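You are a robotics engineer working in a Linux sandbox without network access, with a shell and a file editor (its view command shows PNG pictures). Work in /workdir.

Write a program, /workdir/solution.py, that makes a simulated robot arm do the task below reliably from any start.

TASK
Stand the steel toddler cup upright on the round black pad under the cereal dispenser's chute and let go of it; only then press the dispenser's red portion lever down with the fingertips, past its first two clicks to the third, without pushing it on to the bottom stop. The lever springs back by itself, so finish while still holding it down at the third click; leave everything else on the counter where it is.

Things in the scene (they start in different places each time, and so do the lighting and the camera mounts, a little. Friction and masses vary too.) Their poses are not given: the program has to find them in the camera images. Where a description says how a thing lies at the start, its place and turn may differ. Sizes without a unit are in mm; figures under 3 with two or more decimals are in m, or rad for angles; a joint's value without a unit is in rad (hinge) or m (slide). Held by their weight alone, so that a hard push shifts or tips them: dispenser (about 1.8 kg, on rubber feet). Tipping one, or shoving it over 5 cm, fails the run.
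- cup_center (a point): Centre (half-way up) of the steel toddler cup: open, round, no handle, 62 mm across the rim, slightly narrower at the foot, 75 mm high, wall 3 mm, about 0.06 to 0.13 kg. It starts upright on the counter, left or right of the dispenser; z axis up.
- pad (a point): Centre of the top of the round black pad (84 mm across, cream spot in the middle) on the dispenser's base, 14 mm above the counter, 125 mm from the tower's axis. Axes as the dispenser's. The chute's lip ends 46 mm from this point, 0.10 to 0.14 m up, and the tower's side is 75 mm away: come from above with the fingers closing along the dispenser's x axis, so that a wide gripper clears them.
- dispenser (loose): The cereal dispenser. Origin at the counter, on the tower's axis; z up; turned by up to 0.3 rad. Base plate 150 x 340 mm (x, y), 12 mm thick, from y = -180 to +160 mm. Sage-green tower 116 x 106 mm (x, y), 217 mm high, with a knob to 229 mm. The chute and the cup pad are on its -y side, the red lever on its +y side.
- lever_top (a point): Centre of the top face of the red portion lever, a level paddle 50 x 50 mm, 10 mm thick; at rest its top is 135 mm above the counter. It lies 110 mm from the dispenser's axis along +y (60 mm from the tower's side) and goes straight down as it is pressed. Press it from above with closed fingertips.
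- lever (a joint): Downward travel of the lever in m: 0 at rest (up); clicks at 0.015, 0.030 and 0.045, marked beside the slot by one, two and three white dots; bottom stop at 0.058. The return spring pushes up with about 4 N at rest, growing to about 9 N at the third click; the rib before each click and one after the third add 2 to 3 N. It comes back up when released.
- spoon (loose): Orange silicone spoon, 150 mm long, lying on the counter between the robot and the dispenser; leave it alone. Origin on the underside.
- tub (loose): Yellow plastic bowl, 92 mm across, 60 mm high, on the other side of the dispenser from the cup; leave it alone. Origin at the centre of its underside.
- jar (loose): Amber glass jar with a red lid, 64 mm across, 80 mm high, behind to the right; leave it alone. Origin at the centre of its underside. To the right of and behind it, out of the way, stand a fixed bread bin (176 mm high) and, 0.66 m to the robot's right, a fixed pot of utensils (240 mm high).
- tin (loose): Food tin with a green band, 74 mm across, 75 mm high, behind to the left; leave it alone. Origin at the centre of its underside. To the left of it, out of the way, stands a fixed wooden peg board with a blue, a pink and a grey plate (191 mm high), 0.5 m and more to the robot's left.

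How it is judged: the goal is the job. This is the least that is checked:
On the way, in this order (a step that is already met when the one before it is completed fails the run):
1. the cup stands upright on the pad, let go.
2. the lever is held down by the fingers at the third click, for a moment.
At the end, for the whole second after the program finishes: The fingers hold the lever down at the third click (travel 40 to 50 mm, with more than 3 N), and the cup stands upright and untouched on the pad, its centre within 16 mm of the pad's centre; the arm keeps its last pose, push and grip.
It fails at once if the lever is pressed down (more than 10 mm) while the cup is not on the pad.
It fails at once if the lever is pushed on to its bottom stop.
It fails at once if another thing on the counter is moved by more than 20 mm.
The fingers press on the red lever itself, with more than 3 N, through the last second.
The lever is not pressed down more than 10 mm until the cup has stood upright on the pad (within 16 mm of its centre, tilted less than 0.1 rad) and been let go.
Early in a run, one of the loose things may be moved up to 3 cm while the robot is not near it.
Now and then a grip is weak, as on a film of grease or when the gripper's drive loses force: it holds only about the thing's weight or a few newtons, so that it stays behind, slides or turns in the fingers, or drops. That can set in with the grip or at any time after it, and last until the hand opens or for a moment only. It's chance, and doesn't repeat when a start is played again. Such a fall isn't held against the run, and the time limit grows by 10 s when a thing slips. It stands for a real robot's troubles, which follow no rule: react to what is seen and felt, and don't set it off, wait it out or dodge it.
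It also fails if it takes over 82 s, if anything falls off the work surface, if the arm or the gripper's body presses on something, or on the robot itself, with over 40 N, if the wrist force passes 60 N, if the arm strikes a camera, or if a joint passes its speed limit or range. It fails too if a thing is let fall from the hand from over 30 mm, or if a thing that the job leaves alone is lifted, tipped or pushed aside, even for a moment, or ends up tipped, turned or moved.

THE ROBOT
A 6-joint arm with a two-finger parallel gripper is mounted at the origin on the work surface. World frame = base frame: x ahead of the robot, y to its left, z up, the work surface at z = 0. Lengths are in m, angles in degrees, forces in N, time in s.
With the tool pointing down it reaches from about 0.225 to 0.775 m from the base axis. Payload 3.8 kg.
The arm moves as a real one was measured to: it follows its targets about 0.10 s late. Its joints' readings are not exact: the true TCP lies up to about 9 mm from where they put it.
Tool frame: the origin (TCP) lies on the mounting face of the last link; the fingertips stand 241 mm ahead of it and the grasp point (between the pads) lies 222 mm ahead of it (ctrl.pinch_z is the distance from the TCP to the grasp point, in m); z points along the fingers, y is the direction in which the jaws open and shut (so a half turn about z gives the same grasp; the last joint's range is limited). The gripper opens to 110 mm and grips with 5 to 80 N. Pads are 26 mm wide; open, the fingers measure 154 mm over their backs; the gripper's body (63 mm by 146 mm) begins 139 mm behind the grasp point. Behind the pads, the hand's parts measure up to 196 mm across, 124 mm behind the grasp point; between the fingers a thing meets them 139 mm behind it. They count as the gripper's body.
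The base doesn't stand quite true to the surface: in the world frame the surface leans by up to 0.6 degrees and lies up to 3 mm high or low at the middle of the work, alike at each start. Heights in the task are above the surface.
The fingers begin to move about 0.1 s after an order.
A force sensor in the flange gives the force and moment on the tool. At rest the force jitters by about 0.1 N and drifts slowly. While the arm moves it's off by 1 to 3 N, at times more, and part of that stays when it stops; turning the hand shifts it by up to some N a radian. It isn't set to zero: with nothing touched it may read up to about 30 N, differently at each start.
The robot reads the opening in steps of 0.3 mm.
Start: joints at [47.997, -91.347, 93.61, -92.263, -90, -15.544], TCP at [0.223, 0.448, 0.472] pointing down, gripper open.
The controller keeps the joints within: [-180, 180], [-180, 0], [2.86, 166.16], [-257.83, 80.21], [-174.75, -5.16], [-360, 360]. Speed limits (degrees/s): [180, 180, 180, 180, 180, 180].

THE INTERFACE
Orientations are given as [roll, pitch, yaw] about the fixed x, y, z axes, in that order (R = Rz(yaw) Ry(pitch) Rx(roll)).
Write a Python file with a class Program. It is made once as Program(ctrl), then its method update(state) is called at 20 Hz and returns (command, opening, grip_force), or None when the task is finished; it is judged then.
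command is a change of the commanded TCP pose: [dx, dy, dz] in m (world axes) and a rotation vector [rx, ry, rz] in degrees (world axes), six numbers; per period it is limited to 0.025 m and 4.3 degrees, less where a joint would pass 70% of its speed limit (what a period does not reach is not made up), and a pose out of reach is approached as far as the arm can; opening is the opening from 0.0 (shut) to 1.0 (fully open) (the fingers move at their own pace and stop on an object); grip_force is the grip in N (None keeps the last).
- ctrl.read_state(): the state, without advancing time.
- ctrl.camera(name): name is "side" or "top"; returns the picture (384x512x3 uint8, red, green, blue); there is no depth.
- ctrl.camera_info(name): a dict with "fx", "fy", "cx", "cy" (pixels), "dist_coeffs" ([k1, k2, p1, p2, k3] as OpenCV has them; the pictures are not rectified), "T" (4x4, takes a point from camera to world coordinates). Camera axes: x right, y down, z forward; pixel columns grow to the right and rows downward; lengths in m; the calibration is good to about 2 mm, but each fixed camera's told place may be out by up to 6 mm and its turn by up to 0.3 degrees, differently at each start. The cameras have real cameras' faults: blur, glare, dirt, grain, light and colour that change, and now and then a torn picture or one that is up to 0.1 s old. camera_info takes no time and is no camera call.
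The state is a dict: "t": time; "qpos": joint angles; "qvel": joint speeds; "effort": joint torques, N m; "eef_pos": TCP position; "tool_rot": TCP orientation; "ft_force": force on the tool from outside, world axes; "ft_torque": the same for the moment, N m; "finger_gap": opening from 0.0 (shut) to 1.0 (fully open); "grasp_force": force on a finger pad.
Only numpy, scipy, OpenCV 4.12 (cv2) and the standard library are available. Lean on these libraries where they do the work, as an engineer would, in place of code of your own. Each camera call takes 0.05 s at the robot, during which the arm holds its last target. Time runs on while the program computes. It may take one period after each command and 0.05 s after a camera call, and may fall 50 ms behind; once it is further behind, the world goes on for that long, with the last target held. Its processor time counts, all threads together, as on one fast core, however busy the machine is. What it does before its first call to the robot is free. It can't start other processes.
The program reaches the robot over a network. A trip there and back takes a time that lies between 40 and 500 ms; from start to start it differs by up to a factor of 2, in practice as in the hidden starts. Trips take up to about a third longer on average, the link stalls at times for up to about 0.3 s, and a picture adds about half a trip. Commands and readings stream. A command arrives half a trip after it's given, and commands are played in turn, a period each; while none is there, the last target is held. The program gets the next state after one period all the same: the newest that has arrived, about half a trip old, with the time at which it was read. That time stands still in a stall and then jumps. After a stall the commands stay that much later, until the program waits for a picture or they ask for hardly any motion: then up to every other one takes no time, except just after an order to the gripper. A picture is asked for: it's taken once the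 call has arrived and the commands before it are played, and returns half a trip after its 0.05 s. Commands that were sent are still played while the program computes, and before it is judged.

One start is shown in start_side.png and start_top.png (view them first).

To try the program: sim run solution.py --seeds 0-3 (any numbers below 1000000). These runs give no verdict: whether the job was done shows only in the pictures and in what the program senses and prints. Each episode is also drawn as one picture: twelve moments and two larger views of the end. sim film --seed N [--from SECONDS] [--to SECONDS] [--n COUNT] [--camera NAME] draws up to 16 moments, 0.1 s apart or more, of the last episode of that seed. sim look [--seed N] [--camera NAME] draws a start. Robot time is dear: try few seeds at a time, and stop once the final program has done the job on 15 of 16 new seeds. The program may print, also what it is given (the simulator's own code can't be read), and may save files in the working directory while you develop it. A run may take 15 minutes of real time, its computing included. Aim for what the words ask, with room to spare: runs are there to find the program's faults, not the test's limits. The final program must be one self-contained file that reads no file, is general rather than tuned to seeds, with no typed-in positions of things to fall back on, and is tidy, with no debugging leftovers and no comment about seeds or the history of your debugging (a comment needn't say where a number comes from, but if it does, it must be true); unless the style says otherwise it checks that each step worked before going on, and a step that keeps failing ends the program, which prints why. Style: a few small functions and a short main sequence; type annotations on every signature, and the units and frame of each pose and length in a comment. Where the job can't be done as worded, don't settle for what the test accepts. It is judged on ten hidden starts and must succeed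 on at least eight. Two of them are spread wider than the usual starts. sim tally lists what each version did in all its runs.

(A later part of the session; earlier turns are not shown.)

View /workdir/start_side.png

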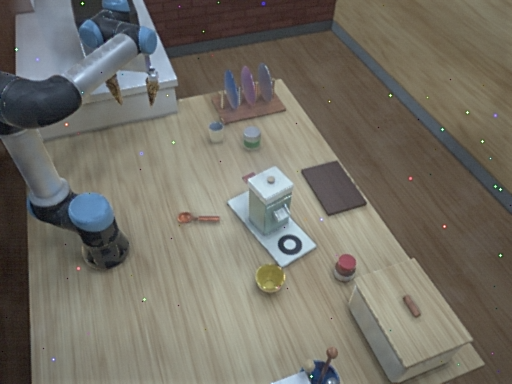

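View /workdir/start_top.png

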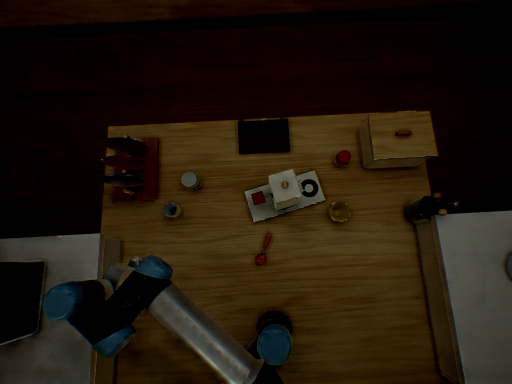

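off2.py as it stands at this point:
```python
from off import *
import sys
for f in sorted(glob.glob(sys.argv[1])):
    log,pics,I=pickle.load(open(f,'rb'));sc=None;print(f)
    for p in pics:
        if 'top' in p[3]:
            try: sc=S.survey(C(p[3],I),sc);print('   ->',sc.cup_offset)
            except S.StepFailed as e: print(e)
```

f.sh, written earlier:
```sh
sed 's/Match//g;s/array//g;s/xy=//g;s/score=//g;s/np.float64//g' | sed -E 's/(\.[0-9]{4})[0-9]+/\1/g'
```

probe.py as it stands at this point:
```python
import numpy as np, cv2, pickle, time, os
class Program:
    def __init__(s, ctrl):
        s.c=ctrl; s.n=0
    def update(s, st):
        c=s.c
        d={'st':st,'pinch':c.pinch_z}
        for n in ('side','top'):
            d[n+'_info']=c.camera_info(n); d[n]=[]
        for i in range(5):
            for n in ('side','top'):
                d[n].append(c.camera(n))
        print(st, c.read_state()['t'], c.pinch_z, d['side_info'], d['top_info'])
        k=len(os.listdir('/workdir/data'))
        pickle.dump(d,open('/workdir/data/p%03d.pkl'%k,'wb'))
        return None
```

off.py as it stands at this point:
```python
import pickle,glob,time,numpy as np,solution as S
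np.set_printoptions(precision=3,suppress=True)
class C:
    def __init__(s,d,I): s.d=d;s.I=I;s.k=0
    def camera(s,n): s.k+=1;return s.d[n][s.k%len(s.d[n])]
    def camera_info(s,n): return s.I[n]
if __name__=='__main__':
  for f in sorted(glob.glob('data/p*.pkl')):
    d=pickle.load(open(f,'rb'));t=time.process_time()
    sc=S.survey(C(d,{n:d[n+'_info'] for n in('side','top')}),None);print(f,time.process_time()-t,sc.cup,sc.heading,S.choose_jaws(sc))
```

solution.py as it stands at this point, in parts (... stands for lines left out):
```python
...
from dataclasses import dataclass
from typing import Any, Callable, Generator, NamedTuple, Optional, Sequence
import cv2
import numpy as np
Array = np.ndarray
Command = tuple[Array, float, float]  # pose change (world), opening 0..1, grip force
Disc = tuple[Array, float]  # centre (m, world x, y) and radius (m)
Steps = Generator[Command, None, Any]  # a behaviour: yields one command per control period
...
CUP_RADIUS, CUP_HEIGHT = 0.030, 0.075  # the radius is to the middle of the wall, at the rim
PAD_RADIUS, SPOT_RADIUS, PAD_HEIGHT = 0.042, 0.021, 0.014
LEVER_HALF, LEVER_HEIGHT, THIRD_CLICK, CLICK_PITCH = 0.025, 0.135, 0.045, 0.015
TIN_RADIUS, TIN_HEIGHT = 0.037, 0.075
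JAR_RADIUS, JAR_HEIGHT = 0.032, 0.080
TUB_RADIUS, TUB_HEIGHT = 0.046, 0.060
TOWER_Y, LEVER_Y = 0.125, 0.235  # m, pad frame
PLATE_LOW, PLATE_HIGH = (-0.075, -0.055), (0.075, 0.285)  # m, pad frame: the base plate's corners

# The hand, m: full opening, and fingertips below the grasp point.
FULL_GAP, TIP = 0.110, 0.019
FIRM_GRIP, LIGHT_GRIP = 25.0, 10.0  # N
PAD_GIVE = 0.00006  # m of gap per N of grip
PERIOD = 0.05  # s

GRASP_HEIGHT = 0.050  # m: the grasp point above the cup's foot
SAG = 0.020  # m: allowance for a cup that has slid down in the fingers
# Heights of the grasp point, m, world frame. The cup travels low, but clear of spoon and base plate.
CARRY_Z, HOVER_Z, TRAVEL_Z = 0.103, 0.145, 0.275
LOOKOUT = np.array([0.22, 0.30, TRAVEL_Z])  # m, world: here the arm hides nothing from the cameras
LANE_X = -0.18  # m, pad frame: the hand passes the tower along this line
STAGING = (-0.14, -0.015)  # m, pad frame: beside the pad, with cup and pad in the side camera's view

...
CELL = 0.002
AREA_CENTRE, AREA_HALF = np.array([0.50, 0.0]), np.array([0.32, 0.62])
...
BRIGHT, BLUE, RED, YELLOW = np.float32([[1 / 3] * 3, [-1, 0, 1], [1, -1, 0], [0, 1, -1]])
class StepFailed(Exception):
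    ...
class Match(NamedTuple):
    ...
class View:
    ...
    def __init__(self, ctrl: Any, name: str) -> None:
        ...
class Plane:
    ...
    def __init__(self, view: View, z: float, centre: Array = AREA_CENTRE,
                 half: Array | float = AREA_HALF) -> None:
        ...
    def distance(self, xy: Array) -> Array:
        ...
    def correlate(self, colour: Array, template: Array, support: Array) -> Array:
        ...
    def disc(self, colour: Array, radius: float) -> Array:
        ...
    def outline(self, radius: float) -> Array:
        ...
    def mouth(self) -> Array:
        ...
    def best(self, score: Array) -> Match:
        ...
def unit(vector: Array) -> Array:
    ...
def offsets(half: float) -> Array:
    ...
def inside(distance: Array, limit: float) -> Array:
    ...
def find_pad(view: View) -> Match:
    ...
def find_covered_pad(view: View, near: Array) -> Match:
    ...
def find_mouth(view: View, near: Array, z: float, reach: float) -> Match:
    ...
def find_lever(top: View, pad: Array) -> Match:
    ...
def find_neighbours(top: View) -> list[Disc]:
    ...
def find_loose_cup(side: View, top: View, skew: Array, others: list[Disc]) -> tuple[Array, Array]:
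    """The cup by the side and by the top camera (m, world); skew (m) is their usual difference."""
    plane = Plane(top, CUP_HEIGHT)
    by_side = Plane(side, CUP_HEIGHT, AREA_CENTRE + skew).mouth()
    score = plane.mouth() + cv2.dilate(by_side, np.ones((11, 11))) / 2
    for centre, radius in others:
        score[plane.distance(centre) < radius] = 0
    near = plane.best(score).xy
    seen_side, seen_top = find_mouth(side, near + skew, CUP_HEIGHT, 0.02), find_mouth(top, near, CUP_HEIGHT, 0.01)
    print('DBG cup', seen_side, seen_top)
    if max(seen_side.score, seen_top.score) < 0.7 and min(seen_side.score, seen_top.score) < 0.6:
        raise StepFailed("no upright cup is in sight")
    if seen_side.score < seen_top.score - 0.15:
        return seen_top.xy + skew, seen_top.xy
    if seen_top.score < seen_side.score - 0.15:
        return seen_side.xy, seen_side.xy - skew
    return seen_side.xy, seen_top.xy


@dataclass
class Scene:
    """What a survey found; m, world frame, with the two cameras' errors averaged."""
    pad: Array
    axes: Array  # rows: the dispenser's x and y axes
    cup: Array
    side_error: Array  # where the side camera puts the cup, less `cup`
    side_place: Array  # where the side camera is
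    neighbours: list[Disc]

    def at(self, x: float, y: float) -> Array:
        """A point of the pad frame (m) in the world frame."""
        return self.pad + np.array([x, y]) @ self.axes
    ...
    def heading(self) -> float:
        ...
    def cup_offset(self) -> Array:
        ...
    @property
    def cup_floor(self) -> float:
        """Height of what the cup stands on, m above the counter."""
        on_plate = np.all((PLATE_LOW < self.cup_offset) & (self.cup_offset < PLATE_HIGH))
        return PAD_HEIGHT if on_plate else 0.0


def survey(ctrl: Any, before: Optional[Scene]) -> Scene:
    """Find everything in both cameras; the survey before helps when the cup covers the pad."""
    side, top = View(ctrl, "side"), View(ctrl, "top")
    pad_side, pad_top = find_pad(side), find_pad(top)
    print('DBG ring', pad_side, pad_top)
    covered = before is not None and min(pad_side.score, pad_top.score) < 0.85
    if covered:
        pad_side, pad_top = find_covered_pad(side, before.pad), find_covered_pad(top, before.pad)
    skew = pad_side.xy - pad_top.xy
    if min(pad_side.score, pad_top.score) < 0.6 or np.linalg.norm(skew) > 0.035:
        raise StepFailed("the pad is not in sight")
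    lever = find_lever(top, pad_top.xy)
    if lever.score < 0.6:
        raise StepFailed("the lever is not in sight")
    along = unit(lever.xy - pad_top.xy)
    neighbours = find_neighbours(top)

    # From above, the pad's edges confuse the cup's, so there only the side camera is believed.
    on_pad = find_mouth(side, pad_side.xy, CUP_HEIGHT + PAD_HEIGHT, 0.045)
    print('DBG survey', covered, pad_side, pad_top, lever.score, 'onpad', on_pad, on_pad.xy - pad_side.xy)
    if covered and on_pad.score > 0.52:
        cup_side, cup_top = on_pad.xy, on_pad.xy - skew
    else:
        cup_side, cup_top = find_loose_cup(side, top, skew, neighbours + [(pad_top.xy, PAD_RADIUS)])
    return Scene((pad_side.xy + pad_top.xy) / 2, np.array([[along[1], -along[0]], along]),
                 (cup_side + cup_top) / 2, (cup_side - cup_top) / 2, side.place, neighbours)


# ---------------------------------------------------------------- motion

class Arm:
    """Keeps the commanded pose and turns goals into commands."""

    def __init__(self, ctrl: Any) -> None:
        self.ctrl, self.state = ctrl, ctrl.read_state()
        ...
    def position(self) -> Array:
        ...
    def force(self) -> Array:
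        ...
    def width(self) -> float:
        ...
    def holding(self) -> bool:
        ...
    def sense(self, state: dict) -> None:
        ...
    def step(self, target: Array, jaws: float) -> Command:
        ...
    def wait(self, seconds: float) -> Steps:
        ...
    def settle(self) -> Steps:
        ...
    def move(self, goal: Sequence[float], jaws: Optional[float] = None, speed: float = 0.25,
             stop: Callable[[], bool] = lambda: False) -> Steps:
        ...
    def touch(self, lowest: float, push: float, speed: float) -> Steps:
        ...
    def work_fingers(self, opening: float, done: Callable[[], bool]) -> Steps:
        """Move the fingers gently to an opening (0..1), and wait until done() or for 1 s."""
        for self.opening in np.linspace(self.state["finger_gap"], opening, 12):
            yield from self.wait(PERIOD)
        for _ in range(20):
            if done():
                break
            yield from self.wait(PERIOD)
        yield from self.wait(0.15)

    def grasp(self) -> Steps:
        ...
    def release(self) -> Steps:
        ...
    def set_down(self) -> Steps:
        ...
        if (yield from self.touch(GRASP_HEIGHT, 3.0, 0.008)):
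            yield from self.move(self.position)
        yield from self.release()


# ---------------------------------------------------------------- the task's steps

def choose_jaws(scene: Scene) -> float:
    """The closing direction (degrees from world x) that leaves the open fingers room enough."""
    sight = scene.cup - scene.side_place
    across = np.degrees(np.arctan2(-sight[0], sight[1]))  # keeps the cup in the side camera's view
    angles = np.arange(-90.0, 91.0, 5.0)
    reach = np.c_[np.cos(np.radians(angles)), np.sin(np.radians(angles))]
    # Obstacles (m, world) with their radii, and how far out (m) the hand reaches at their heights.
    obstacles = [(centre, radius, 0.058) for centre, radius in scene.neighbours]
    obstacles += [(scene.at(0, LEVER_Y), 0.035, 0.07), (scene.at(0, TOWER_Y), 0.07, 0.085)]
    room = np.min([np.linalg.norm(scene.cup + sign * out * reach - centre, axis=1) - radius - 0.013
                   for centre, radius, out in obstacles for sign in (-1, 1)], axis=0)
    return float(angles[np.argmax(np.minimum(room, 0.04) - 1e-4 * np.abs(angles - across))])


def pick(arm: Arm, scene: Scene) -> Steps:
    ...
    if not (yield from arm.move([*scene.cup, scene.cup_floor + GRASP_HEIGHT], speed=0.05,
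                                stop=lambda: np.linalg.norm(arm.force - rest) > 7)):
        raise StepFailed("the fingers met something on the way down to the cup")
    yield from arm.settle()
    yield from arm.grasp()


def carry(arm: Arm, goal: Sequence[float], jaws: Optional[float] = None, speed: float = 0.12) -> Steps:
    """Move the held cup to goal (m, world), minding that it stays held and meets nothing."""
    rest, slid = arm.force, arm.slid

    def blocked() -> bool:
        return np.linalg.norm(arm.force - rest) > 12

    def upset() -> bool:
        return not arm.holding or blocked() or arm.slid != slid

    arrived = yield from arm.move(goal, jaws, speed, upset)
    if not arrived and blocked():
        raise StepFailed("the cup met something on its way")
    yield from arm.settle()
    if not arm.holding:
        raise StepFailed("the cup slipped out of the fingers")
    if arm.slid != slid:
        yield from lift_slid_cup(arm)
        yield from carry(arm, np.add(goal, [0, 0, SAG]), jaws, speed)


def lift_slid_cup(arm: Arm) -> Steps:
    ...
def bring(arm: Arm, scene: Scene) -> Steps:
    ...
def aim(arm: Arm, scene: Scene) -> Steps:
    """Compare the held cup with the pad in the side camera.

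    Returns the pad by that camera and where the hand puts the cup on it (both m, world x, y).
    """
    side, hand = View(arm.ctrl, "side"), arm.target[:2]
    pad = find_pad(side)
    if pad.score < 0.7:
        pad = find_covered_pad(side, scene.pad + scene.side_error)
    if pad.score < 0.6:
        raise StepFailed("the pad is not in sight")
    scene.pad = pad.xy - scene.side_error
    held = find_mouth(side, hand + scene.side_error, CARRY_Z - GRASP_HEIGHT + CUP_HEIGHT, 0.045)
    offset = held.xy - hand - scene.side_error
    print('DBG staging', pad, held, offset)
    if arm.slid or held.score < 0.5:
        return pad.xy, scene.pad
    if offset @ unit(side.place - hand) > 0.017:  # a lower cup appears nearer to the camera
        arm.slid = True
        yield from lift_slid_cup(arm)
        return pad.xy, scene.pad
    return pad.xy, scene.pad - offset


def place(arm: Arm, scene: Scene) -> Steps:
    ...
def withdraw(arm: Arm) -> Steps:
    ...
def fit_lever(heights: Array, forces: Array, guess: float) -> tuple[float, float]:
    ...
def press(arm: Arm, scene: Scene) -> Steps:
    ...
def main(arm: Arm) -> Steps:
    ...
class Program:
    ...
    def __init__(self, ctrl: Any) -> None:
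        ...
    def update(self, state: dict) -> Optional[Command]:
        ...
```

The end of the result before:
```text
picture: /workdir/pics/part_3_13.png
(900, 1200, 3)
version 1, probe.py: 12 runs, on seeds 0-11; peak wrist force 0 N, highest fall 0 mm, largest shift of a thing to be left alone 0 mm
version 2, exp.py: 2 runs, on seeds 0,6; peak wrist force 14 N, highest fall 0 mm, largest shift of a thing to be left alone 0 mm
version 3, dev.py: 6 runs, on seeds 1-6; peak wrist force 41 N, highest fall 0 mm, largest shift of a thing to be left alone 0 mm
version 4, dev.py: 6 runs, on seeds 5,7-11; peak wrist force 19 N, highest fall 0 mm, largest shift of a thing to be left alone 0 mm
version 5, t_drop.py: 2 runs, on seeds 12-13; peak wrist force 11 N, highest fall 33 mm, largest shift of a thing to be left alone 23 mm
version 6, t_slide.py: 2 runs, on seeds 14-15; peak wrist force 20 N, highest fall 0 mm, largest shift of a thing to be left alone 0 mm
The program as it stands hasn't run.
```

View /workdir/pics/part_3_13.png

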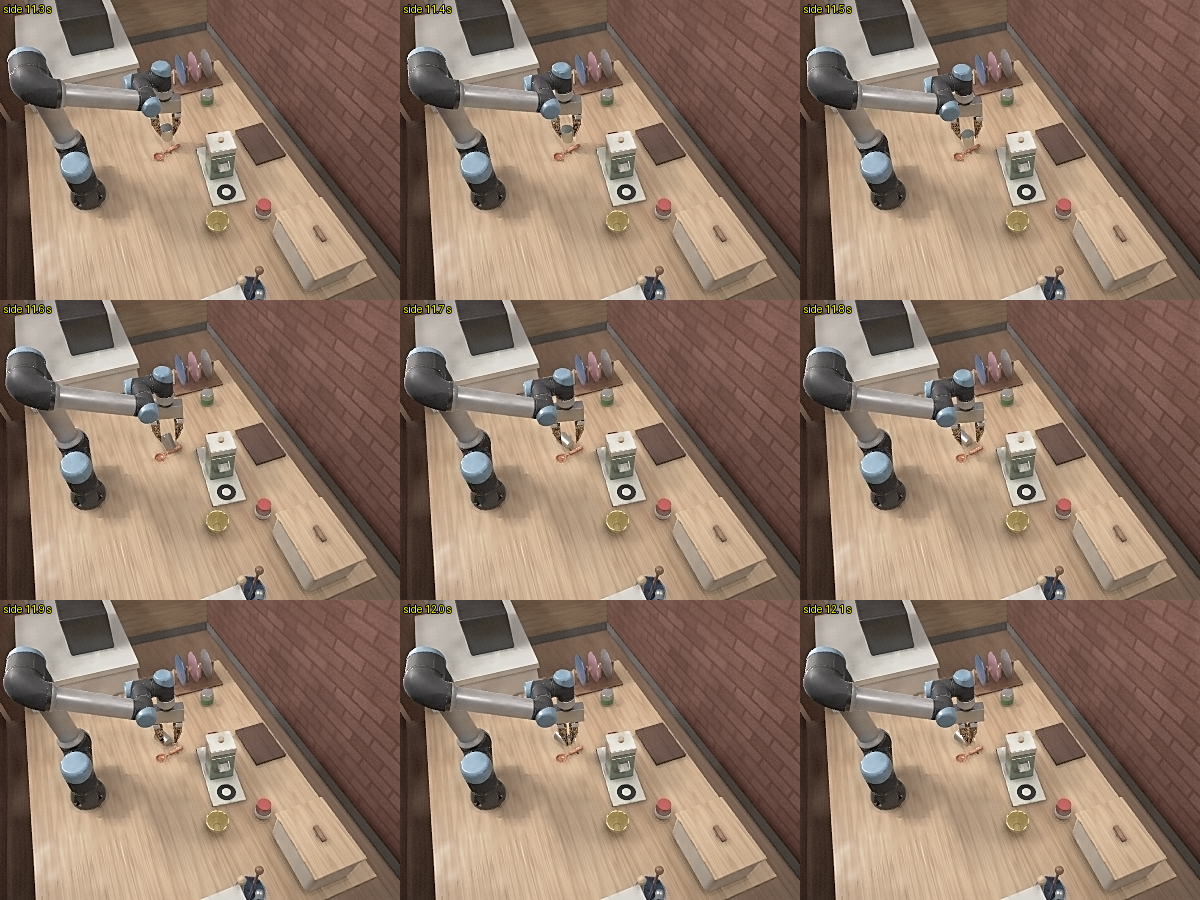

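```bash
cd /workdir; python3 - <<'E'
from off import *
import cv2
o=[]
for k in (0,5):
  d=pickle.load(open('data/p%03d.pkl'%k,'rb'));I={n:d[n+'_info'] for n in('side','top')}
  v=S.View(C(d,I),'top');r=[]
  for z in (0,.176):
    P=S.Plane(v,z,np.array([.55,0]),np.array([.35,.8]));im=np.exp(P.image);im=np.uint8(np.clip(im/np.percentile(im,99)*255,0,255)).copy()
    f=lambda x,y:(int((y+.8)/.002),int((x-.2)/.002))
    for x in np.arange(.3,.9,.1): cv2.line(im,f(x,-.8),f(x,.8),(0,0,255));cv2.putText(im,'%.1f'%x,f(x,0.02),0,.4,(0,0,255))
    for y in np.arange(-.7,.8,.1): cv2.line(im,f(.2,y),f(.9,y),(0,0,255));cv2.putText(im,'%.1f'%y,f(.23,y),0,.4,(0,0,255))
    cv2.circle(im,f(0,0),350,(0,255,0));r.append(im)
  o.append(np.vstack(r))
cv2.imwrite('m.png',np.hstack(o)[...,::-1])
E
```

View /workdir/m.png

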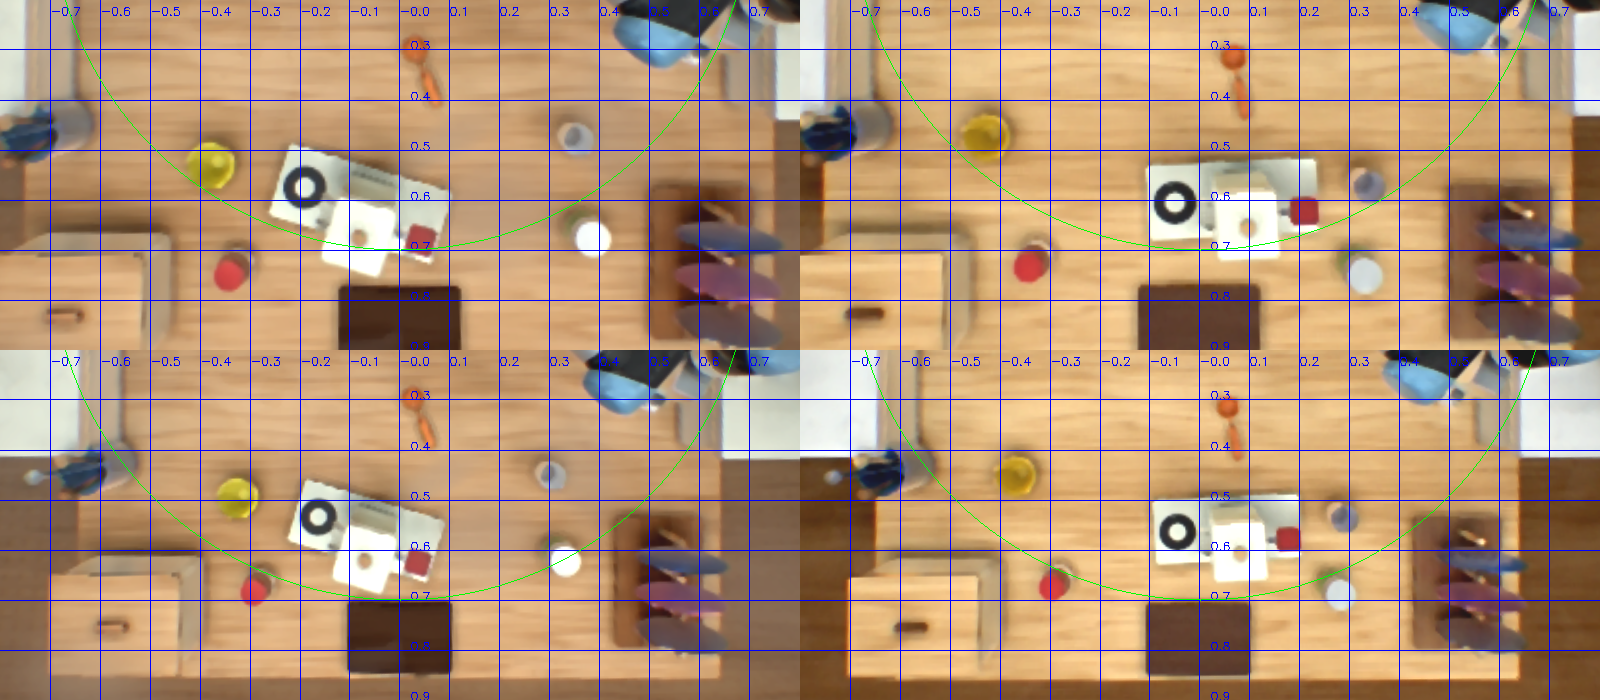

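```bash
cd /workdir; python3 - <<'E'
import re
s=open('solution.py').read()
s=re.sub(r" *print\('DBG.*\n","",s)
def rep(a,b):
    global s
    assert s.count(a)==1,a
    s=s.replace(a,b)
rep('''    if max(seen_side.score, seen_top.score) < 0.7 and min(seen_side.score, seen_top.score) < 0.6:''','''    if max(seen_side.score, seen_top.score) < 0.68:''')
rep('''    seen_side, seen_top = find_mouth(side, near + skew, CUP_HEIGHT, 0.02), find_mouth(top, near, CUP_HEIGHT, 0.01)
''','''    seen_side = find_mouth(side, near + skew, CUP_HEIGHT, 0.02)
    seen_top = find_mouth(top, near, CUP_HEIGHT, 0.01)
''')
rep('''    if seen_side.score < seen_top.score - 0.15:
''','''    if seen_side.score < seen_top.score - 0.15:  # a partly hidden mouth is misplaced: leave it out
''')
a=s.index('def survey(');b=s.index('# ---------------------------------------------------------------- motion')
s=s[:a]+'''def survey(ctrl: Any, before: Optional[Scene]) -> Scene:
    """Find everything in both cameras; the survey before helps when the cup covers the pad."""
    side, top = View(ctrl, "side"), View(ctrl, "top")
    pad = find_pad(side)
    covered = before is not None and pad.score < 0.85
    if covered:
        pad, skew = find_covered_pad(side, before.pad + before.skew / 2), before.skew
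    else:
        skew = pad.xy - find_pad(top).xy
    if pad.score < 0.6 or np.linalg.norm(skew) > 0.035:
        raise StepFailed("the pad is not in sight")
    pad_by_top = pad.xy - skew
    lever = find_lever(top, pad_by_top)
    if lever.score < 0.6:
        raise StepFailed("the lever is not in sight")
    along, neighbours = unit(lever.xy - pad_by_top), find_neighbours(top)

    # From above, the pad's edges blend with the cup's, so there only the side camera is believed.
    on_pad = find_mouth(side, pad.xy, CUP_HEIGHT + PAD_HEIGHT, 0.045)
    if covered and on_pad.score > 0.52:
        by_side, by_top = on_pad.xy, on_pad.xy - skew
    else:
        by_side, by_top = find_loose_cup(side, top, skew, neighbours + [(pad_by_top, PAD_RADIUS)])
    return Scene(pad=pad.xy - skew / 2, axes=np.array([[along[1], -along[0]], along]),
                 cup=(by_side + by_top) / 2, neighbours=neighbours, skew=skew,
                 side_error=(by_side - by_top) / 2, side_place=side.place)


'''+s[b:]
rep('''    side_error: Array  # where the side camera puts the cup, less `cup`
    side_place: Array  # where the side camera is
    neighbours: list[Disc]
''','''    neighbours: list[Disc]
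    skew: Array  # where the side camera puts the pad, less where the top camera does
    side_error: Array  # where the side camera puts the cup, less `cup`
    side_place: Array  # where the side camera is
''')
rep("find_covered_pad(side, scene.pad + scene.side_error)","find_covered_pad(side, scene.pad + scene.skew / 2)")
rep('''    scene.pad = pad.xy - scene.side_error
''','''    scene.pad = pad.xy - scene.skew / 2  # the dispenser may have been moved since the survey
''')
rep("    return pad.xy, scene.pad - offset\n","    return pad.xy, hand + pad.xy - held.xy\n")
rep('''    offset = held.xy - hand - scene.side_error
    if arm.slid or held.score < 0.5:
        return pad.xy, scene.pad
    if offset @ unit(side.place - hand) > 0.017:  # a lower cup appears nearer to the camera
        arm.slid = True
        yield from lift_slid_cup(arm)
        return pad.xy, scene.pad
    return pad.xy, hand + pad.xy - held.xy
''','''    seen = held.score > 0.5
    nearer = (held.xy - hand - scene.side_error) @ unit(side.place - hand)  # m; a low cup looks nearer
    if seen and nearer > 0.017 and not arm.slid:
        arm.slid = True
        yield from lift_slid_cup(arm)
    return pad.xy, hand + pad.xy - held.xy if seen and not arm.slid else scene.pad
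''')
a=s.index('def choose_jaws(');b=s.index('def carry(')
s=s[:a]+'''def choose_jaws(scene: Scene, around: float, span: float) -> float:
    """The closing direction, around +- span (degrees from world x), that leaves the fingers room."""
    angles = around + np.arange(-span, span + 1, 5.0)
    along = np.c_[np.cos(np.radians(angles)), np.sin(np.radians(angles))]
    # Centres (m, world) and radii (m), with how far out (m) the open hand reaches at their heights.
    obstacles = [(centre, radius, 0.058) for centre, radius in scene.neighbours]
    obstacles += [(scene.at(0, LEVER_Y), 0.035, 0.07), (scene.at(0, TOWER_Y), 0.07, 0.085)]
    room = [np.linalg.norm(scene.cup + sign * out * along - centre, axis=1) - radius - FINGER_HALF
            for centre, radius, out in obstacles for sign in (-1, 1)]
    # The fixed things stand beyond the arm's reach, so the hand should not stick out past it.
    room += [REACH + ROOM - np.linalg.norm(scene.cup + sign * HAND_HALF * along, axis=1) for sign in (-1, 1)]
    sight = scene.cup - scene.side_place
    across = np.degrees(np.arctan2(-sight[0], sight[1]))  # keeps the cup in the side camera's view
    return float(angles[np.argmax(np.minimum(np.min(room, axis=0), ROOM) - 1e-4 * np.abs(angles - across))])


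def pick(arm: Arm, scene: Scene) -> Steps:
    """Go over the cup, look again in case it has been moved, and grip it."""
    arm.opening = 1.0
    yield from arm.move([*arm.target[:2], TRAVEL_Z])
    yield from arm.move([*scene.cup, TRAVEL_Z], choose_jaws(scene, 0, 90))
    yield from arm.move([*scene.cup, HOVER_Z])
    yield from arm.settle()
    mouth = find_mouth(View(arm.ctrl, "side"), scene.cup + scene.side_error,
                       scene.cup_floor + CUP_HEIGHT, 0.045)
    seen = mouth.score > 0.6
    if seen:
        scene.cup = mouth.xy - scene.side_error
    yield from arm.move([*scene.cup, HOVER_Z - 0.02], choose_jaws(scene, arm.jaws, 30), 0.1)
    rest = yield from arm.wait(0.3)
    if not (yield from arm.move([*scene.cup, scene.cup_floor + GRASP_HEIGHT], speed=0.05 if seen else 0.012,
                                stop=lambda: np.linalg.norm(arm.force - rest) > 7)):
        raise StepFailed("the fingers met something on the way down to the cup")
    yield from arm.settle()
    yield from arm.grasp()


'''+s[b:]
rep('''# The hand, m: full opening, and fingertips below the grasp point.
FULL_GAP, TIP = 0.110, 0.019
''','''# The robot, m.
FULL_GAP, TIP = 0.110, 0.019  # full opening; fingertips below the grasp point
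FINGER_HALF, HAND_HALF, REACH = 0.013, 0.098, 0.775
''')
rep("SAG = 0.020","ROOM = 0.040  # m: clearance sought around the open hand\nSAG = 0.020")
rep('''wait until done() or for 1 s."""''','''wait until done(), 1.5 s at most."""''')
rep('''        for _ in range(20):
            if done():''','''        for _ in range(30):
            if done():''')
rep('''        for self.opening in np.linspace(self.state["finger_gap"], opening, 12):
''','''        for part in np.linspace(self.state["finger_gap"], opening, 12):
            self.opening = part
''')
open('solution.py','w').write(s)
E
sed -i 's/S.choose_jaws(sc)/S.choose_jaws(sc,0,90)/' off.py; python3 off.py | sh f.sh; python3 off2.py 'old/r*' | sh f.sh;  python3 off2.py 'logs/r*' | sh f.sh; awk 'length>110' solution.py; cat solution.py
```

```text
data/p000.pkl 0.3552 [0.464 0.331] -16.4187 -15.0
data/p001.pkl 0.3389 [0.602 0.344] 16.1040 -65.0
data/p002.pkl 0.3397 [0.406 0.492] -13.6536 -10.0
data/p003.pkl 0.3315 [0.449 0.388] -14.1213 -15.0
data/p004.pkl 0.3339 [ 0.436 -0.466] -7.1013 -30.0
data/p005.pkl 0.3382 [0.56  0.314] 3.2852 -20.0
data/p006.pkl 0.3350 [ 0.488 -0.391] -3.5297 -35.0
data/p007.pkl 0.3349 [ 0.452 -0.488] 10.2049 -35.0
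data/p008.pkl 0.3331 [0.51  0.321] -8.7636 -15.0
data/p009.pkl 0.3508 [ 0.473 -0.319] 9.9032 -30.0
data/p010.pkl 0.3505 [0.42  0.519] -11.7485 -10.0
data/p011.pkl 0.3455 [ 0.452 -0.402] -15.4414 -30.0
old/r220041895.pkl
   -> [-0.022  0.367]
   -> [-0.001  0.001]
old/r220041898.pkl
   -> [-0.283  0.558]
   -> [-0.262  0.487]
   -> [-0.267  0.486]
   -> [-0.103 -0.023]
   -> [-0.001  0.004]
old/r220041899.pkl
   -> [0.052 0.352]
   -> [-0.003  0.007]
old/r220064018.pkl
   -> [-0.055 -0.341]
   -> [-0.002  0.002]
   -> [-0.002 -0.007]
   -> [-0.002 -0.007]
old/r220065416.pkl
   -> [-0.07  -0.266]
   -> [-0.002  0.001]
logs/r220734149483.pkl
   -> [-0.202  0.572]
   -> [-0.19   0.203]
   -> [ 0.003 -0.002]
logs/r220734150897.pkl
   -> [-0.094  0.503]
no upright cup is in sight
no upright cup is in sight
no upright cup is in sight
no upright cup is in sight
no upright cup is in sight
logs/r220791317063.pkl
   -> [-0.02  -0.263]
   -> [-0.004 -0.003]
logs/r220791321420.pkl
   -> [-0.005 -0.263]
   -> [-0.006 -0.001]
"""Stand the steel cup on the dispenser's pad, then hold the lever at its third click.

Lengths are in m, angles in degrees and forces in N. Positions are in the world frame unless a
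comment names the pad frame: origin at the pad's centre, axes as the dispenser's (+y to the lever).
The hand always points down; its position is that of the grasp point between the pads.
"""
from dataclasses import dataclass
from typing import Any, Callable, Generator, NamedTuple, Optional, Sequence

import cv2
import numpy as np

Array = np.ndarray
Command = tuple[Array, float, float]  # pose change (world), opening 0..1, grip force
Disc = tuple[Array, float]  # centre (m, world x, y) and radius (m)
Steps = Generator[Command, None, Any]  # a behaviour: yields one command per control period

# Sizes of things, m; heights are above the counter.
CUP_RADIUS, CUP_HEIGHT = 0.030, 0.075  # the radius is to the middle of the wall, at the rim
PAD_RADIUS, SPOT_RADIUS, PAD_HEIGHT = 0.042, 0.021, 0.014
LEVER_HALF, LEVER_HEIGHT, THIRD_CLICK, CLICK_PITCH = 0.025, 0.135, 0.045, 0.015
TIN_RADIUS, TIN_HEIGHT = 0.037, 0.075
JAR_RADIUS, JAR_HEIGHT = 0.032, 0.080
TUB_RADIUS, TUB_HEIGHT = 0.046, 0.060
TOWER_Y, LEVER_Y = 0.125, 0.235  # m, pad frame
PLATE_LOW, PLATE_HIGH = (-0.075, -0.055), (0.075, 0.285)  # m, pad frame: the base plate's corners

# The robot, m.
FULL_GAP, TIP = 0.110, 0.019  # full opening; fingertips below the grasp point
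FINGER_HALF, HAND_HALF, REACH = 0.013, 0.098, 0.775
FIRM_GRIP, LIGHT_GRIP = 25.0, 10.0  # N
PAD_GIVE = 0.00006  # m of gap per N of grip
PERIOD = 0.05  # s

GRASP_HEIGHT = 0.050  # m: the grasp point above the cup's foot
ROOM = 0.040  # m: clearance sought around the open hand
SAG = 0.020  # m: allowance for a cup that has slid down in the fingers
# Heights of the grasp point, m, world frame. The cup travels low, but clear of spoon and base plate.
CARRY_Z, HOVER_Z, TRAVEL_Z = 0.103, 0.145, 0.275
LOOKOUT = np.array([0.22, 0.30, TRAVEL_Z])  # m, world: here the arm hides nothing from the cameras
LANE_X = -0.18  # m, pad frame: the hand passes the tower along this line
STAGING = (-0.14, -0.015)  # m, pad frame: beside the pad, with cup and pad in the side camera's view

# Pictures are searched on level grids with this cell size, m. The whole work area (m, world x, y):
CELL = 0.002
AREA_CENTRE, AREA_HALF = np.array([0.50, 0.0]), np.array([0.32, 0.62])
# Weights on log red, green and blue.
BRIGHT, BLUE, RED, YELLOW = np.float32([[1 / 3] * 3, [-1, 0, 1], [1, -1, 0], [0, 1, -1]])


class StepFailed(Exception):
    """A step did not work; the message says why."""


# ---------------------------------------------------------------- vision

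class Match(NamedTuple):
    xy: Array  # m, world frame, by one camera's calibration
    score: float  # 1 is a perfect fit


class View:
    """One camera's picture, as log colours, which makes the matching indifferent to the light."""

    def __init__(self, ctrl: Any, name: str) -> None:
        image = np.median([ctrl.camera(name) for _ in range(3)], axis=0).astype(np.float32)
        self.image = np.log(cv2.medianBlur(image, 3) + 0.15 * np.median(image[100:300, 150:380]) + 2)
        info = ctrl.camera_info(name)
        lens = np.array([[info["fx"], 0, info["cx"]], [0, info["fy"], info["cy"]], [0, 0, 1]])
        self.projection = lens @ np.linalg.inv(info["T"])[:3]  # world m to pixels
        self.place = info["T"][:2, 3]  # m, world x, y


class Plane:
    """A view resampled on the level plane at height z (m), centre +- half (m, world x, y)."""

    def __init__(self, view: View, z: float, centre: Array = AREA_CENTRE,
                 half: Array | float = AREA_HALF) -> None:
        low = centre - half
        rows, cols = np.broadcast_to(np.round(2 * half / CELL), 2).astype(int)
        to_world = np.array([[0, CELL, low[0]], [CELL, 0, low[1]], [0, 0, z], [0, 0, 1]])
        self.image = cv2.warpPerspective(
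            view.image, view.projection @ to_world, (cols, rows),
            flags=cv2.INTER_LINEAR | cv2.WARP_INVERSE_MAP, borderMode=cv2.BORDER_REPLICATE)
        self.xy = low + CELL * np.dstack(np.indices((rows, cols)))  # m, world, of each cell

    def distance(self, xy: Array) -> Array:
        """Each cell's distance (m) from xy (m, world)."""
        return np.hypot(self.xy[..., 0] - xy[0], self.xy[..., 1] - xy[1])

    def correlate(self, colour: Array, template: Array, support: Array) -> Array:
        """Normalised correlation of a colour with a template; featureless areas score low."""
        image, weight = self.image @ colour, np.float32(support / support.sum())
        template = template - (template * weight).sum()
        kernel = np.float32(template * weight / np.sqrt((template ** 2 * weight).sum()))
        variance = cv2.filter2D(image ** 2, -1, weight) - cv2.filter2D(image, -1, weight) ** 2
        return cv2.filter2D(image, -1, kernel) / np.sqrt(np.maximum(variance, 0) + 0.02 ** 2)

    def disc(self, colour: Array, radius: float) -> Array:
        """Score of a disc (radius in m) that has more of a colour than its surroundings."""
        r = np.hypot(*offsets(radius + 0.016))
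        return self.correlate(colour, inside(r, radius), r < radius + 0.016)

    def outline(self, radius: float) -> Array:
        """Score of edges of any colour that run along a circle (radius in m)."""
        grey = self.image.mean(axis=2, keepdims=True)
        image = cv2.GaussianBlur(np.dstack([grey, 2 * (self.image - grey)]), (0, 0), 0.8)
        edge = cv2.Sobel(image, -1, 0, 1, scale=1 / 8) + 1j * cv2.Sobel(image, -1, 1, 0, scale=1 / 8)
        turn = (edge ** 2).sum(axis=2) / ((np.abs(edge) ** 2).sum(axis=2) + 0.02 ** 2)
        x, y = offsets(radius + 0.008)
        band = np.exp(-0.5 * ((np.hypot(x, y) - radius) / 0.0016) ** 2)
        kernel = band / band.sum() * np.exp(2j * np.arctan2(y, x))
        return sum(cv2.filter2D(np.float32(part(turn)), -1, np.float32(part(kernel)))
                   for part in (np.real, np.imag))

    def mouth(self) -> Array:
        """Score of the cup's mouth, a blue-grey disc. Its outside only mirrors the surroundings."""
        return (self.disc(BLUE, CUP_RADIUS) + self.outline(CUP_RADIUS - 0.001)) / 2

    def best(self, score: Array) -> Match:
        """The highest peak of a score map, located to a fraction of a cell."""
        top = np.unravel_index(score.argmax(), score.shape)
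        near = tuple(slice(max(i - 2, 0), i + 3) for i in top)
        weight = np.maximum(score[near] - score[top] + 0.06, 0)[..., None]
        return Match((self.xy[near] * weight).sum(axis=(0, 1)) / weight.sum(), float(score[top]))


def unit(vector: Array) -> Array:
    """The vector scaled to length 1."""
    return vector / np.linalg.norm(vector)


def offsets(half: float) -> Array:
    """World x and y offsets (m) of the cells of a template that reaches out to half (m)."""
    n = int(half / CELL)
    return CELL * (np.indices((2 * n + 1, 2 * n + 1)) - n)


def inside(distance: Array, limit: float) -> Array:
    """1 where distance < limit (both m) and 0 beyond, with an edge as soft as the pictures'."""
    return np.clip((limit - distance) / 0.005 + 0.5, 0, 1)


def find_pad(view: View) -> Match:
    """The pad: a black ring."""
    plane, r = Plane(view, PAD_HEIGHT), np.hypot(*offsets(0.052))
    return plane.best(plane.correlate(BRIGHT, inside(r, SPOT_RADIUS) - inside(r, PAD_RADIUS), r < 0.052))


def find_covered_pad(view: View, near: Array) -> Match:
    """The pad near a point (m, world), by the part of its edge that a cup on it leaves in view."""
    plane, (x, y) = Plane(view, PAD_HEIGHT, near, 0.11), offsets(0.052)
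    r, away = np.hypot(x, y), unit(near - view.place)
    front = (np.abs(r - PAD_RADIUS) < 0.009) & (x * away[0] + y * away[1] < 0.3 * r)
    return plane.best(plane.correlate(BRIGHT, -inside(r, PAD_RADIUS), front) * (plane.distance(near) < 0.055))


def find_mouth(view: View, near: Array, z: float, reach: float) -> Match:
    """The cup's mouth at height z (m), within reach (m) of a point (m, world)."""
    plane = Plane(view, z, near, reach + 0.05)
    return plane.best(plane.mouth() * (plane.distance(near) < reach))


def find_lever(top: View, pad: Array) -> Match:
    """The red paddle, at its known distance to the left of the pad (m, world, by the same camera)."""
    plane, reach = Plane(top, LEVER_HEIGHT, pad + [0, LEVER_Y], 0.17), np.abs(offsets(0.036)).max(axis=0)
    score = plane.correlate(RED, inside(reach, LEVER_HALF), reach < 0.037)
    return plane.best(score * (np.abs(plane.distance(pad) - LEVER_Y) < 0.02))


def find_neighbours(top: View) -> list[Disc]:
    """Outlines of the tin, the jar and the tub, those that are in view."""
    tin, jar, tub = (Plane(top, z) for z in (TIN_HEIGHT, JAR_HEIGHT, TUB_HEIGHT))
    lid, cup = tin.disc(BLUE, TIN_RADIUS), tin.disc(BLUE, CUP_RADIUS)  # alike but for their size
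    found = [(tin.best(lid - 2 * np.maximum(cup - lid, 0)), TIN_RADIUS),
             (jar.best(jar.disc(RED, JAR_RADIUS)), JAR_RADIUS),
             (tub.best(tub.disc(YELLOW, TUB_RADIUS)), TUB_RADIUS)]
    return [(match.xy, radius) for match, radius in found if match.score > 0.72]


def find_loose_cup(side: View, top: View, skew: Array, others: list[Disc]) -> tuple[Array, Array]:
    """The cup by the side and by the top camera (m, world); skew (m) is their usual difference."""
    plane = Plane(top, CUP_HEIGHT)
    by_side = Plane(side, CUP_HEIGHT, AREA_CENTRE + skew).mouth()
    score = plane.mouth() + cv2.dilate(by_side, np.ones((11, 11))) / 2
    for centre, radius in others:
        score[plane.distance(centre) < radius] = 0
    near = plane.best(score).xy
    seen_side = find_mouth(side, near + skew, CUP_HEIGHT, 0.02)
    seen_top = find_mouth(top, near, CUP_HEIGHT, 0.01)
    if max(seen_side.score, seen_top.score) < 0.68:
        raise StepFailed("no upright cup is in sight")
    if seen_side.score < seen_top.score - 0.15:  # a partly hidden mouth is misplaced: leave it out
        return seen_top.xy + skew, seen_top.xy
    if seen_top.score < seen_side.score - 0.15:
        return seen_side.xy, seen_side.xy - skew
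    return seen_side.xy, seen_top.xy


@dataclass
class Scene:
    """What a survey found; m, world frame, with the two cameras' errors averaged."""
    pad: Array
    axes: Array  # rows: the dispenser's x and y axes
    cup: Array
    neighbours: list[Disc]
    skew: Array  # where the side camera puts the pad, less where the top camera does
    side_error: Array  # where the side camera puts the cup, less `cup`
    side_place: Array  # where the side camera is

    def at(self, x: float, y: float) -> Array:
        """A point of the pad frame (m) in the world frame."""
        return self.pad + np.array([x, y]) @ self.axes

    @property
    def heading(self) -> float:
        """Direction of the dispenser's x axis, degrees from world x."""
        return float(np.degrees(np.arctan2(self.axes[0, 1], self.axes[0, 0])))

    @property
    def cup_offset(self) -> Array:
        """The cup in the pad frame, m."""
        return self.axes @ (self.cup - self.pad)

    @property
    def cup_floor(self) -> float:
        """Height of what the cup stands on, m above the counter."""
        on_plate = np.all((PLATE_LOW < self.cup_offset) & (self.cup_offset < PLATE_HIGH))
        return PAD_HEIGHT if on_plate else 0.0


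def survey(ctrl: Any, before: Optional[Scene]) -> Scene:
    """Find everything in both cameras; the survey before helps when the cup covers the pad."""
    side, top = View(ctrl, "side"), View(ctrl, "top")
    pad = find_pad(side)
    covered = before is not None and pad.score < 0.85
    if covered:
        pad, skew = find_covered_pad(side, before.pad + before.skew / 2), before.skew
    else:
        skew = pad.xy - find_pad(top).xy
    if pad.score < 0.6 or np.linalg.norm(skew) > 0.035:
        raise StepFailed("the pad is not in sight")
    pad_by_top = pad.xy - skew
    lever = find_lever(top, pad_by_top)
    if lever.score < 0.6:
        raise StepFailed("the lever is not in sight")
    along, neighbours = unit(lever.xy - pad_by_top), find_neighbours(top)

    # From above, the pad's edges blend with the cup's, so there only the side camera is believed.
    on_pad = find_mouth(side, pad.xy, CUP_HEIGHT + PAD_HEIGHT, 0.045)
    if covered and on_pad.score > 0.52:
        by_side, by_top = on_pad.xy, on_pad.xy - skew
    else:
        by_side, by_top = find_loose_cup(side, top, skew, neighbours + [(pad_by_top, PAD_RADIUS)])
    return Scene(pad=pad.xy - skew / 2, axes=np.array([[along[1], -along[0]], along]),
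                 cup=(by_side + by_top) / 2, neighbours=neighbours, skew=skew,
                 side_error=(by_side - by_top) / 2, side_place=side.place)


# ---------------------------------------------------------------- motion

class Arm:
    """Keeps the commanded pose and turns goals into commands."""

    def __init__(self, ctrl: Any) -> None:
        self.ctrl, self.state = ctrl, ctrl.read_state()
        self.target = self.position  # m, world: the commanded grasp point
        self.jaws = self.state["tool_rot"][2] + 90  # degrees from world x: the closing direction
        self.opening, self.grip = 1.0, FIRM_GRIP
        self.least_width, self.slid = 0.0, False  # since the grasp: m; whether the cup has slid
        self.trace: list[tuple[float, float]] = []  # grasp point's z (m, world) and upward force

    @property
    def position(self) -> Array:
        """The grasp point by the joints' readings, m, world frame."""
        return self.state["eef_pos"] - [0, 0, self.ctrl.pinch_z]

    @property
    def force(self) -> Array:
        """The wrist's force reading, world axes; it has an unknown zero."""
        return self.state["ft_force"]

    @property
    def width(self) -> float:
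        """What is between the fingers, m, whatever the force with which they squeeze it."""
        return self.state["finger_gap"] * FULL_GAP + PAD_GIVE * self.state["grasp_force"]

    @property
    def holding(self) -> bool:
        """Whether the fingers were told to shut and have stopped on something as wide as the cup."""
        return self.opening == 0 and 0.048 < self.width < 0.068

    def sense(self, state: dict) -> None:
        """Take in a new state. The cup widens upwards, so its sliding down widens the gap."""
        self.state = state
        self.least_width = min(self.least_width, self.width)
        self.slid |= self.holding and self.width > self.least_width + 0.0015
        self.trace.append((self.position[2], self.force[2]))

    def step(self, target: Array, jaws: float) -> Command:
        """The command that takes the grasp point to target (m, world) and the jaws to an angle."""
        change = np.r_[target - self.target, 0, 0, jaws - self.jaws]
        self.target, self.jaws = target, jaws
        return change, self.opening, self.grip

    def wait(self, seconds: float) -> Steps:
        """Hold still; returns the mean force reading of the last 0.2 s."""
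        forces = []
        for _ in range(round(seconds / PERIOD)):
            yield self.step(self.target, self.jaws)
            forces.append(self.force)
        return np.mean(forces[-4:], axis=0)

    def settle(self) -> Steps:
        """Wait until the readings, which come late, show the arm at its target."""
        for _ in range(40):
            yield from self.wait(PERIOD)
            if np.linalg.norm(self.position - self.target) < 0.0007:
                return
        if np.linalg.norm(self.position - self.target) > 0.005:
            self.target = self.position
            raise StepFailed("the arm did not reach its target")

    def move(self, goal: Sequence[float], jaws: Optional[float] = None, speed: float = 0.25,
             stop: Callable[[], bool] = lambda: False) -> Steps:
        """Go straight to goal (m, world) at a mean speed (m/s); returns False if stop() ended it."""
        start, shift = self.target, np.array(goal) - self.target
        first, turn = self.jaws, 0.0 if jaws is None else jaws - self.jaws
        count = int(max(np.linalg.norm(shift) / speed, abs(turn) / 45, 0.3) / PERIOD) + 1
        for part in (1 - np.cos(np.linspace(0, np.pi, count + 1)[1:])) / 2:
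            if stop():
                return False
            yield self.step(start + part * shift, first + part * turn)
        return True

    def touch(self, lowest: float, push: float, speed: float) -> Steps:
        """Sink at speed (m/s) until something pushes back (N); False if not by lowest (m, world z)."""
        rest = yield from self.wait(0.25)
        while self.force[2] - rest[2] < push:
            if self.target[2] <= lowest and self.position[2] < lowest + 0.001:
                return False
            lead = self.position[2] - 0.45 * speed  # late readings must not let it run far ahead
            z = min(self.target[2], max(self.target[2] - speed * PERIOD, lead, lowest))
            yield self.step(np.r_[self.target[:2], z], self.jaws)
        return True

    def work_fingers(self, opening: float, done: Callable[[], bool]) -> Steps:
        """Move the fingers gently to an opening (0..1), and wait until done(), 1.5 s at most."""
        for part in np.linspace(self.state["finger_gap"], opening, 12):
            self.opening = part
            yield from self.wait(PERIOD)
        for _ in range(30):
            if done():
                break
            yield from self.wait(PERIOD)
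        yield from self.wait(0.15)

    def grasp(self) -> Steps:
        """Shut the fingers on the cup."""
        self.grip = FIRM_GRIP
        yield from self.work_fingers(0.0, lambda: self.state["grasp_force"] > FIRM_GRIP / 4)
        if not self.holding:
            yield from self.release()
            raise StepFailed("the fingers missed the cup")
        self.least_width, self.slid = self.width, False

    def release(self) -> Steps:
        """Open the fingers clear of the cup."""
        yield from self.work_fingers(0.95, lambda: self.state["finger_gap"] > 0.9)
        if self.state["finger_gap"] < 0.8:
            raise StepFailed("the fingers did not open")

    def set_down(self) -> Steps:
        """Lower the cup until it stands, and let go. In a light grip it slides rather than jams."""
        self.grip = LIGHT_GRIP
        if (yield from self.touch(GRASP_HEIGHT, 3.0, 0.008)):
            yield from self.move(self.position)
        yield from self.release()


# ---------------------------------------------------------------- the task's steps

def choose_jaws(scene: Scene, around: float, span: float) -> float:
    """The closing direction, around +- span (degrees from world x), that leaves the fingers room."""
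    angles = around + np.arange(-span, span + 1, 5.0)
    along = np.c_[np.cos(np.radians(angles)), np.sin(np.radians(angles))]
    # Centres (m, world) and radii (m), with how far out (m) the open hand reaches at their heights.
    obstacles = [(centre, radius, 0.058) for centre, radius in scene.neighbours]
    obstacles += [(scene.at(0, LEVER_Y), 0.035, 0.07), (scene.at(0, TOWER_Y), 0.07, 0.085)]
    room = [np.linalg.norm(scene.cup + sign * out * along - centre, axis=1) - radius - FINGER_HALF
            for centre, radius, out in obstacles for sign in (-1, 1)]
    # The fixed things stand beyond the arm's reach, so the hand should not stick out past it.
    room += [REACH + ROOM - np.linalg.norm(scene.cup + sign * HAND_HALF * along, axis=1) for sign in (-1, 1)]
    sight = scene.cup - scene.side_place
    across = np.degrees(np.arctan2(-sight[0], sight[1]))  # keeps the cup in the side camera's view
    return float(angles[np.argmax(np.minimum(np.min(room, axis=0), ROOM) - 1e-4 * np.abs(angles - across))])


def pick(arm: Arm, scene: Scene) -> Steps:
    """Go over the cup, look again in case it has been moved, and grip it."""
    arm.opening = 1.0
    yield from arm.move([*arm.target[:2], TRAVEL_Z])
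    yield from arm.move([*scene.cup, TRAVEL_Z], choose_jaws(scene, 0, 90))
    yield from arm.move([*scene.cup, HOVER_Z])
    yield from arm.settle()
    mouth = find_mouth(View(arm.ctrl, "side"), scene.cup + scene.side_error,
                       scene.cup_floor + CUP_HEIGHT, 0.045)
    seen = mouth.score > 0.6
    if seen:
        scene.cup = mouth.xy - scene.side_error
    yield from arm.move([*scene.cup, HOVER_Z - 0.02], choose_jaws(scene, arm.jaws, 30), 0.1)
    rest = yield from arm.wait(0.3)
    if not (yield from arm.move([*scene.cup, scene.cup_floor + GRASP_HEIGHT], speed=0.05 if seen else 0.012,
                                stop=lambda: np.linalg.norm(arm.force - rest) > 7)):
        raise StepFailed("the fingers met something on the way down to the cup")
    yield from arm.settle()
    yield from arm.grasp()


def carry(arm: Arm, goal: Sequence[float], jaws: Optional[float] = None, speed: float = 0.12) -> Steps:
    """Move the held cup to goal (m, world), minding that it stays held and meets nothing."""
    rest, slid = arm.force, arm.slid

    def blocked() -> bool:
        return np.linalg.norm(arm.force - rest) > 12

    def upset() -> bool:
        return not arm.holding or blocked() or arm.slid != slid

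    arrived = yield from arm.move(goal, jaws, speed, upset)
    if not arrived and blocked():
        raise StepFailed("the cup met something on its way")
    yield from arm.settle()
    if not arm.holding:
        raise StepFailed("the cup slipped out of the fingers")
    if arm.slid != slid:
        yield from lift_slid_cup(arm)
        yield from carry(arm, np.add(goal, [0, 0, SAG]), jaws, speed)


def lift_slid_cup(arm: Arm) -> Steps:
    """Win back the clearance under a cup that has slid down in the fingers."""
    print(f"At {arm.state['t']:.1f} s the cup hangs low in the fingers; carrying it higher.")
    yield from carry(arm, arm.target + [0, 0, SAG], speed=0.06)


def bring(arm: Arm, scene: Scene) -> Steps:
    """Lift the cup and carry it, in front of the tower, to the staging point."""
    yield from carry(arm, [*arm.target[:2], CARRY_Z], speed=0.06)
    if scene.cup_offset[1] > 0.05:
        yield from carry(arm, [*scene.at(LANE_X, min(scene.cup_offset[1], 0.35)), arm.target[2]])
        yield from carry(arm, [*scene.at(LANE_X, 0.03), arm.target[2]], scene.heading)
    yield from carry(arm, [*scene.at(*STAGING), arm.target[2]], scene.heading)


def aim(arm: Arm, scene: Scene) -> Steps:
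    """Compare the held cup with the pad in the side camera.

    Returns the pad by that camera and where the hand puts the cup on it (both m, world x, y).
    """
    side, hand = View(arm.ctrl, "side"), arm.target[:2]
    pad = find_pad(side)
    if pad.score < 0.7:
        pad = find_covered_pad(side, scene.pad + scene.skew / 2)
    if pad.score < 0.6:
        raise StepFailed("the pad is not in sight")
    scene.pad = pad.xy - scene.skew / 2  # the dispenser may have been moved since the survey
    held = find_mouth(side, hand + scene.side_error, CARRY_Z - GRASP_HEIGHT + CUP_HEIGHT, 0.045)
    seen = held.score > 0.5
    nearer = (held.xy - hand - scene.side_error) @ unit(side.place - hand)  # m; a low cup looks nearer
    if seen and nearer > 0.017 and not arm.slid:
        arm.slid = True
        yield from lift_slid_cup(arm)
    return pad.xy, hand + pad.xy - held.xy if seen and not arm.slid else scene.pad


def place(arm: Arm, scene: Scene) -> Steps:
    """Set the cup down on the pad and let go; shift it if it is then seen off centre."""
    pad, goal = yield from aim(arm, scene)
    yield from carry(arm, [*(goal - 0.018 * scene.axes[1]), arm.target[2]], speed=0.1)  # wide of the chute
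    arm.grip = LIGHT_GRIP
    low = arm.target[2] - SAG if arm.slid else GRASP_HEIGHT + PAD_HEIGHT + 0.012  # m, world z
    yield from carry(arm, [*goal, low], speed=0.04)
    for tries_left in (2, 1, 0):
        yield from arm.set_down()
        cup = find_mouth(View(arm.ctrl, "side"), pad, CUP_HEIGHT + PAD_HEIGHT, 0.04)
        if cup.score < 0.5 or np.linalg.norm(pad - cup.xy) < 0.007 or not tries_left:
            return
        yield from arm.move([*arm.target[:2], GRASP_HEIGHT + PAD_HEIGHT], speed=0.05)
        yield from arm.grasp()
        yield from carry(arm, arm.target + [0, 0, 0.007])
        yield from carry(arm, arm.target + [*(pad - cup.xy), 0], speed=0.04)


def withdraw(arm: Arm) -> Steps:
    """Put down what is still held, rise clear of everything and go to the lookout."""
    if arm.holding:
        yield from arm.set_down()
    yield from arm.move([*arm.target[:2], TRAVEL_Z])
    yield from arm.move(LOOKOUT, speed=0.3)
    yield from arm.settle()


def fit_lever(heights: Array, forces: Array, guess: float) -> tuple[float, float]:
    """Fit spring and ribs to a press. Returns the hand's z at contact (m, world) and a rib's force."""
    fits = []
    for top in guess + np.arange(-0.025, 0.008, 0.0002):
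        travel = top - heights
        contact = np.clip(travel / 0.0006, 0, 1)
        rib = np.interp(travel % CLICK_PITCH, [0.002, 0.0035, 0.011], [0, 1, 0])
        terms = np.c_[np.ones_like(travel), contact, contact * travel, contact * rib]
        gains = np.linalg.lstsq(terms, forces, rcond=None)[0]
        fits.append((np.sum((terms @ gains - forces) ** 2), top, gains[3]))
    return min(fits)[1:]


def press(arm: Arm, scene: Scene) -> Steps:
    """Feel for the lever, press it past two clicks and stop in the third."""
    lever, expected = scene.at(0, LEVER_Y), LEVER_HEIGHT + TIP  # m, world; the hand's z at contact
    arm.opening, arm.grip = 0.0, FIRM_GRIP
    yield from arm.move([*scene.at(-0.1, LEVER_Y), expected + 0.09], scene.heading)
    yield from arm.move([*lever, expected + 0.05], speed=0.15)
    yield from arm.move([*lever, expected + 0.02], speed=0.06)
    yield from arm.settle()
    rest = (yield from arm.wait(0.3))[2]
    arm.trace.clear()
    if not (yield from arm.touch(expected - 0.018, 2.5, 0.012)):
        raise StepFailed("the fingertips did not find the lever")
    guess = arm.position[2]
    free = yield from arm.move([*lever, guess - 0.038], speed=0.011, stop=lambda: arm.force[2] - rest > 20)
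    top, rib = fit_lever(*np.array(arm.trace).T, guess)
    if not free or rib < 1.0:
        raise StepFailed("the lever's clicks were not felt")
    yield from arm.move([*lever, top - THIRD_CLICK - 0.0007], speed=0.01)  # the arm gives a little
    push = (yield from arm.wait(1.2))[2] - rest
    travel = top - arm.position[2]
    if not (5 < push < 15 and abs(travel - THIRD_CLICK) < 0.003):
        raise StepFailed(f"the lever is not held at the third click ({push:.1f} N)")
    print(f"Done: the cup stands {1000 * np.linalg.norm(scene.cup_offset):.1f} mm from the pad's centre, "
          f"the lever is held at {1000 * travel:.1f} mm with {push:.1f} N.")


def main(arm: Arm) -> Steps:
    """Place the cup until a survey shows it standing on the pad; only then press."""
    scene, trouble = None, ""
    for attempt in range(6):
        try:
            if attempt:
                yield from withdraw(arm)
            scene = survey(arm.ctrl, scene)
            if np.linalg.norm(scene.cup_offset) < 0.011:
                return (yield from press(arm, scene))
            yield from pick(arm, scene)
            yield from bring(arm, scene)
            yield from place(arm, scene)
            trouble = "the cup was not seen standing in the middle of the pad"
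        except StepFailed as error:
            trouble = str(error)
            print(f"At {arm.state['t']:.1f} s {trouble}.")
    print(f"Giving up: {trouble}.")


class Program:
    """Runs the main sequence, one command per call."""

    def __init__(self, ctrl: Any) -> None:
        self.arm = Arm(ctrl)
        self.steps = main(self.arm)

    def update(self, state: dict) -> Optional[Command]:
        self.arm.sense(state)
        return next(self.steps, None)
```

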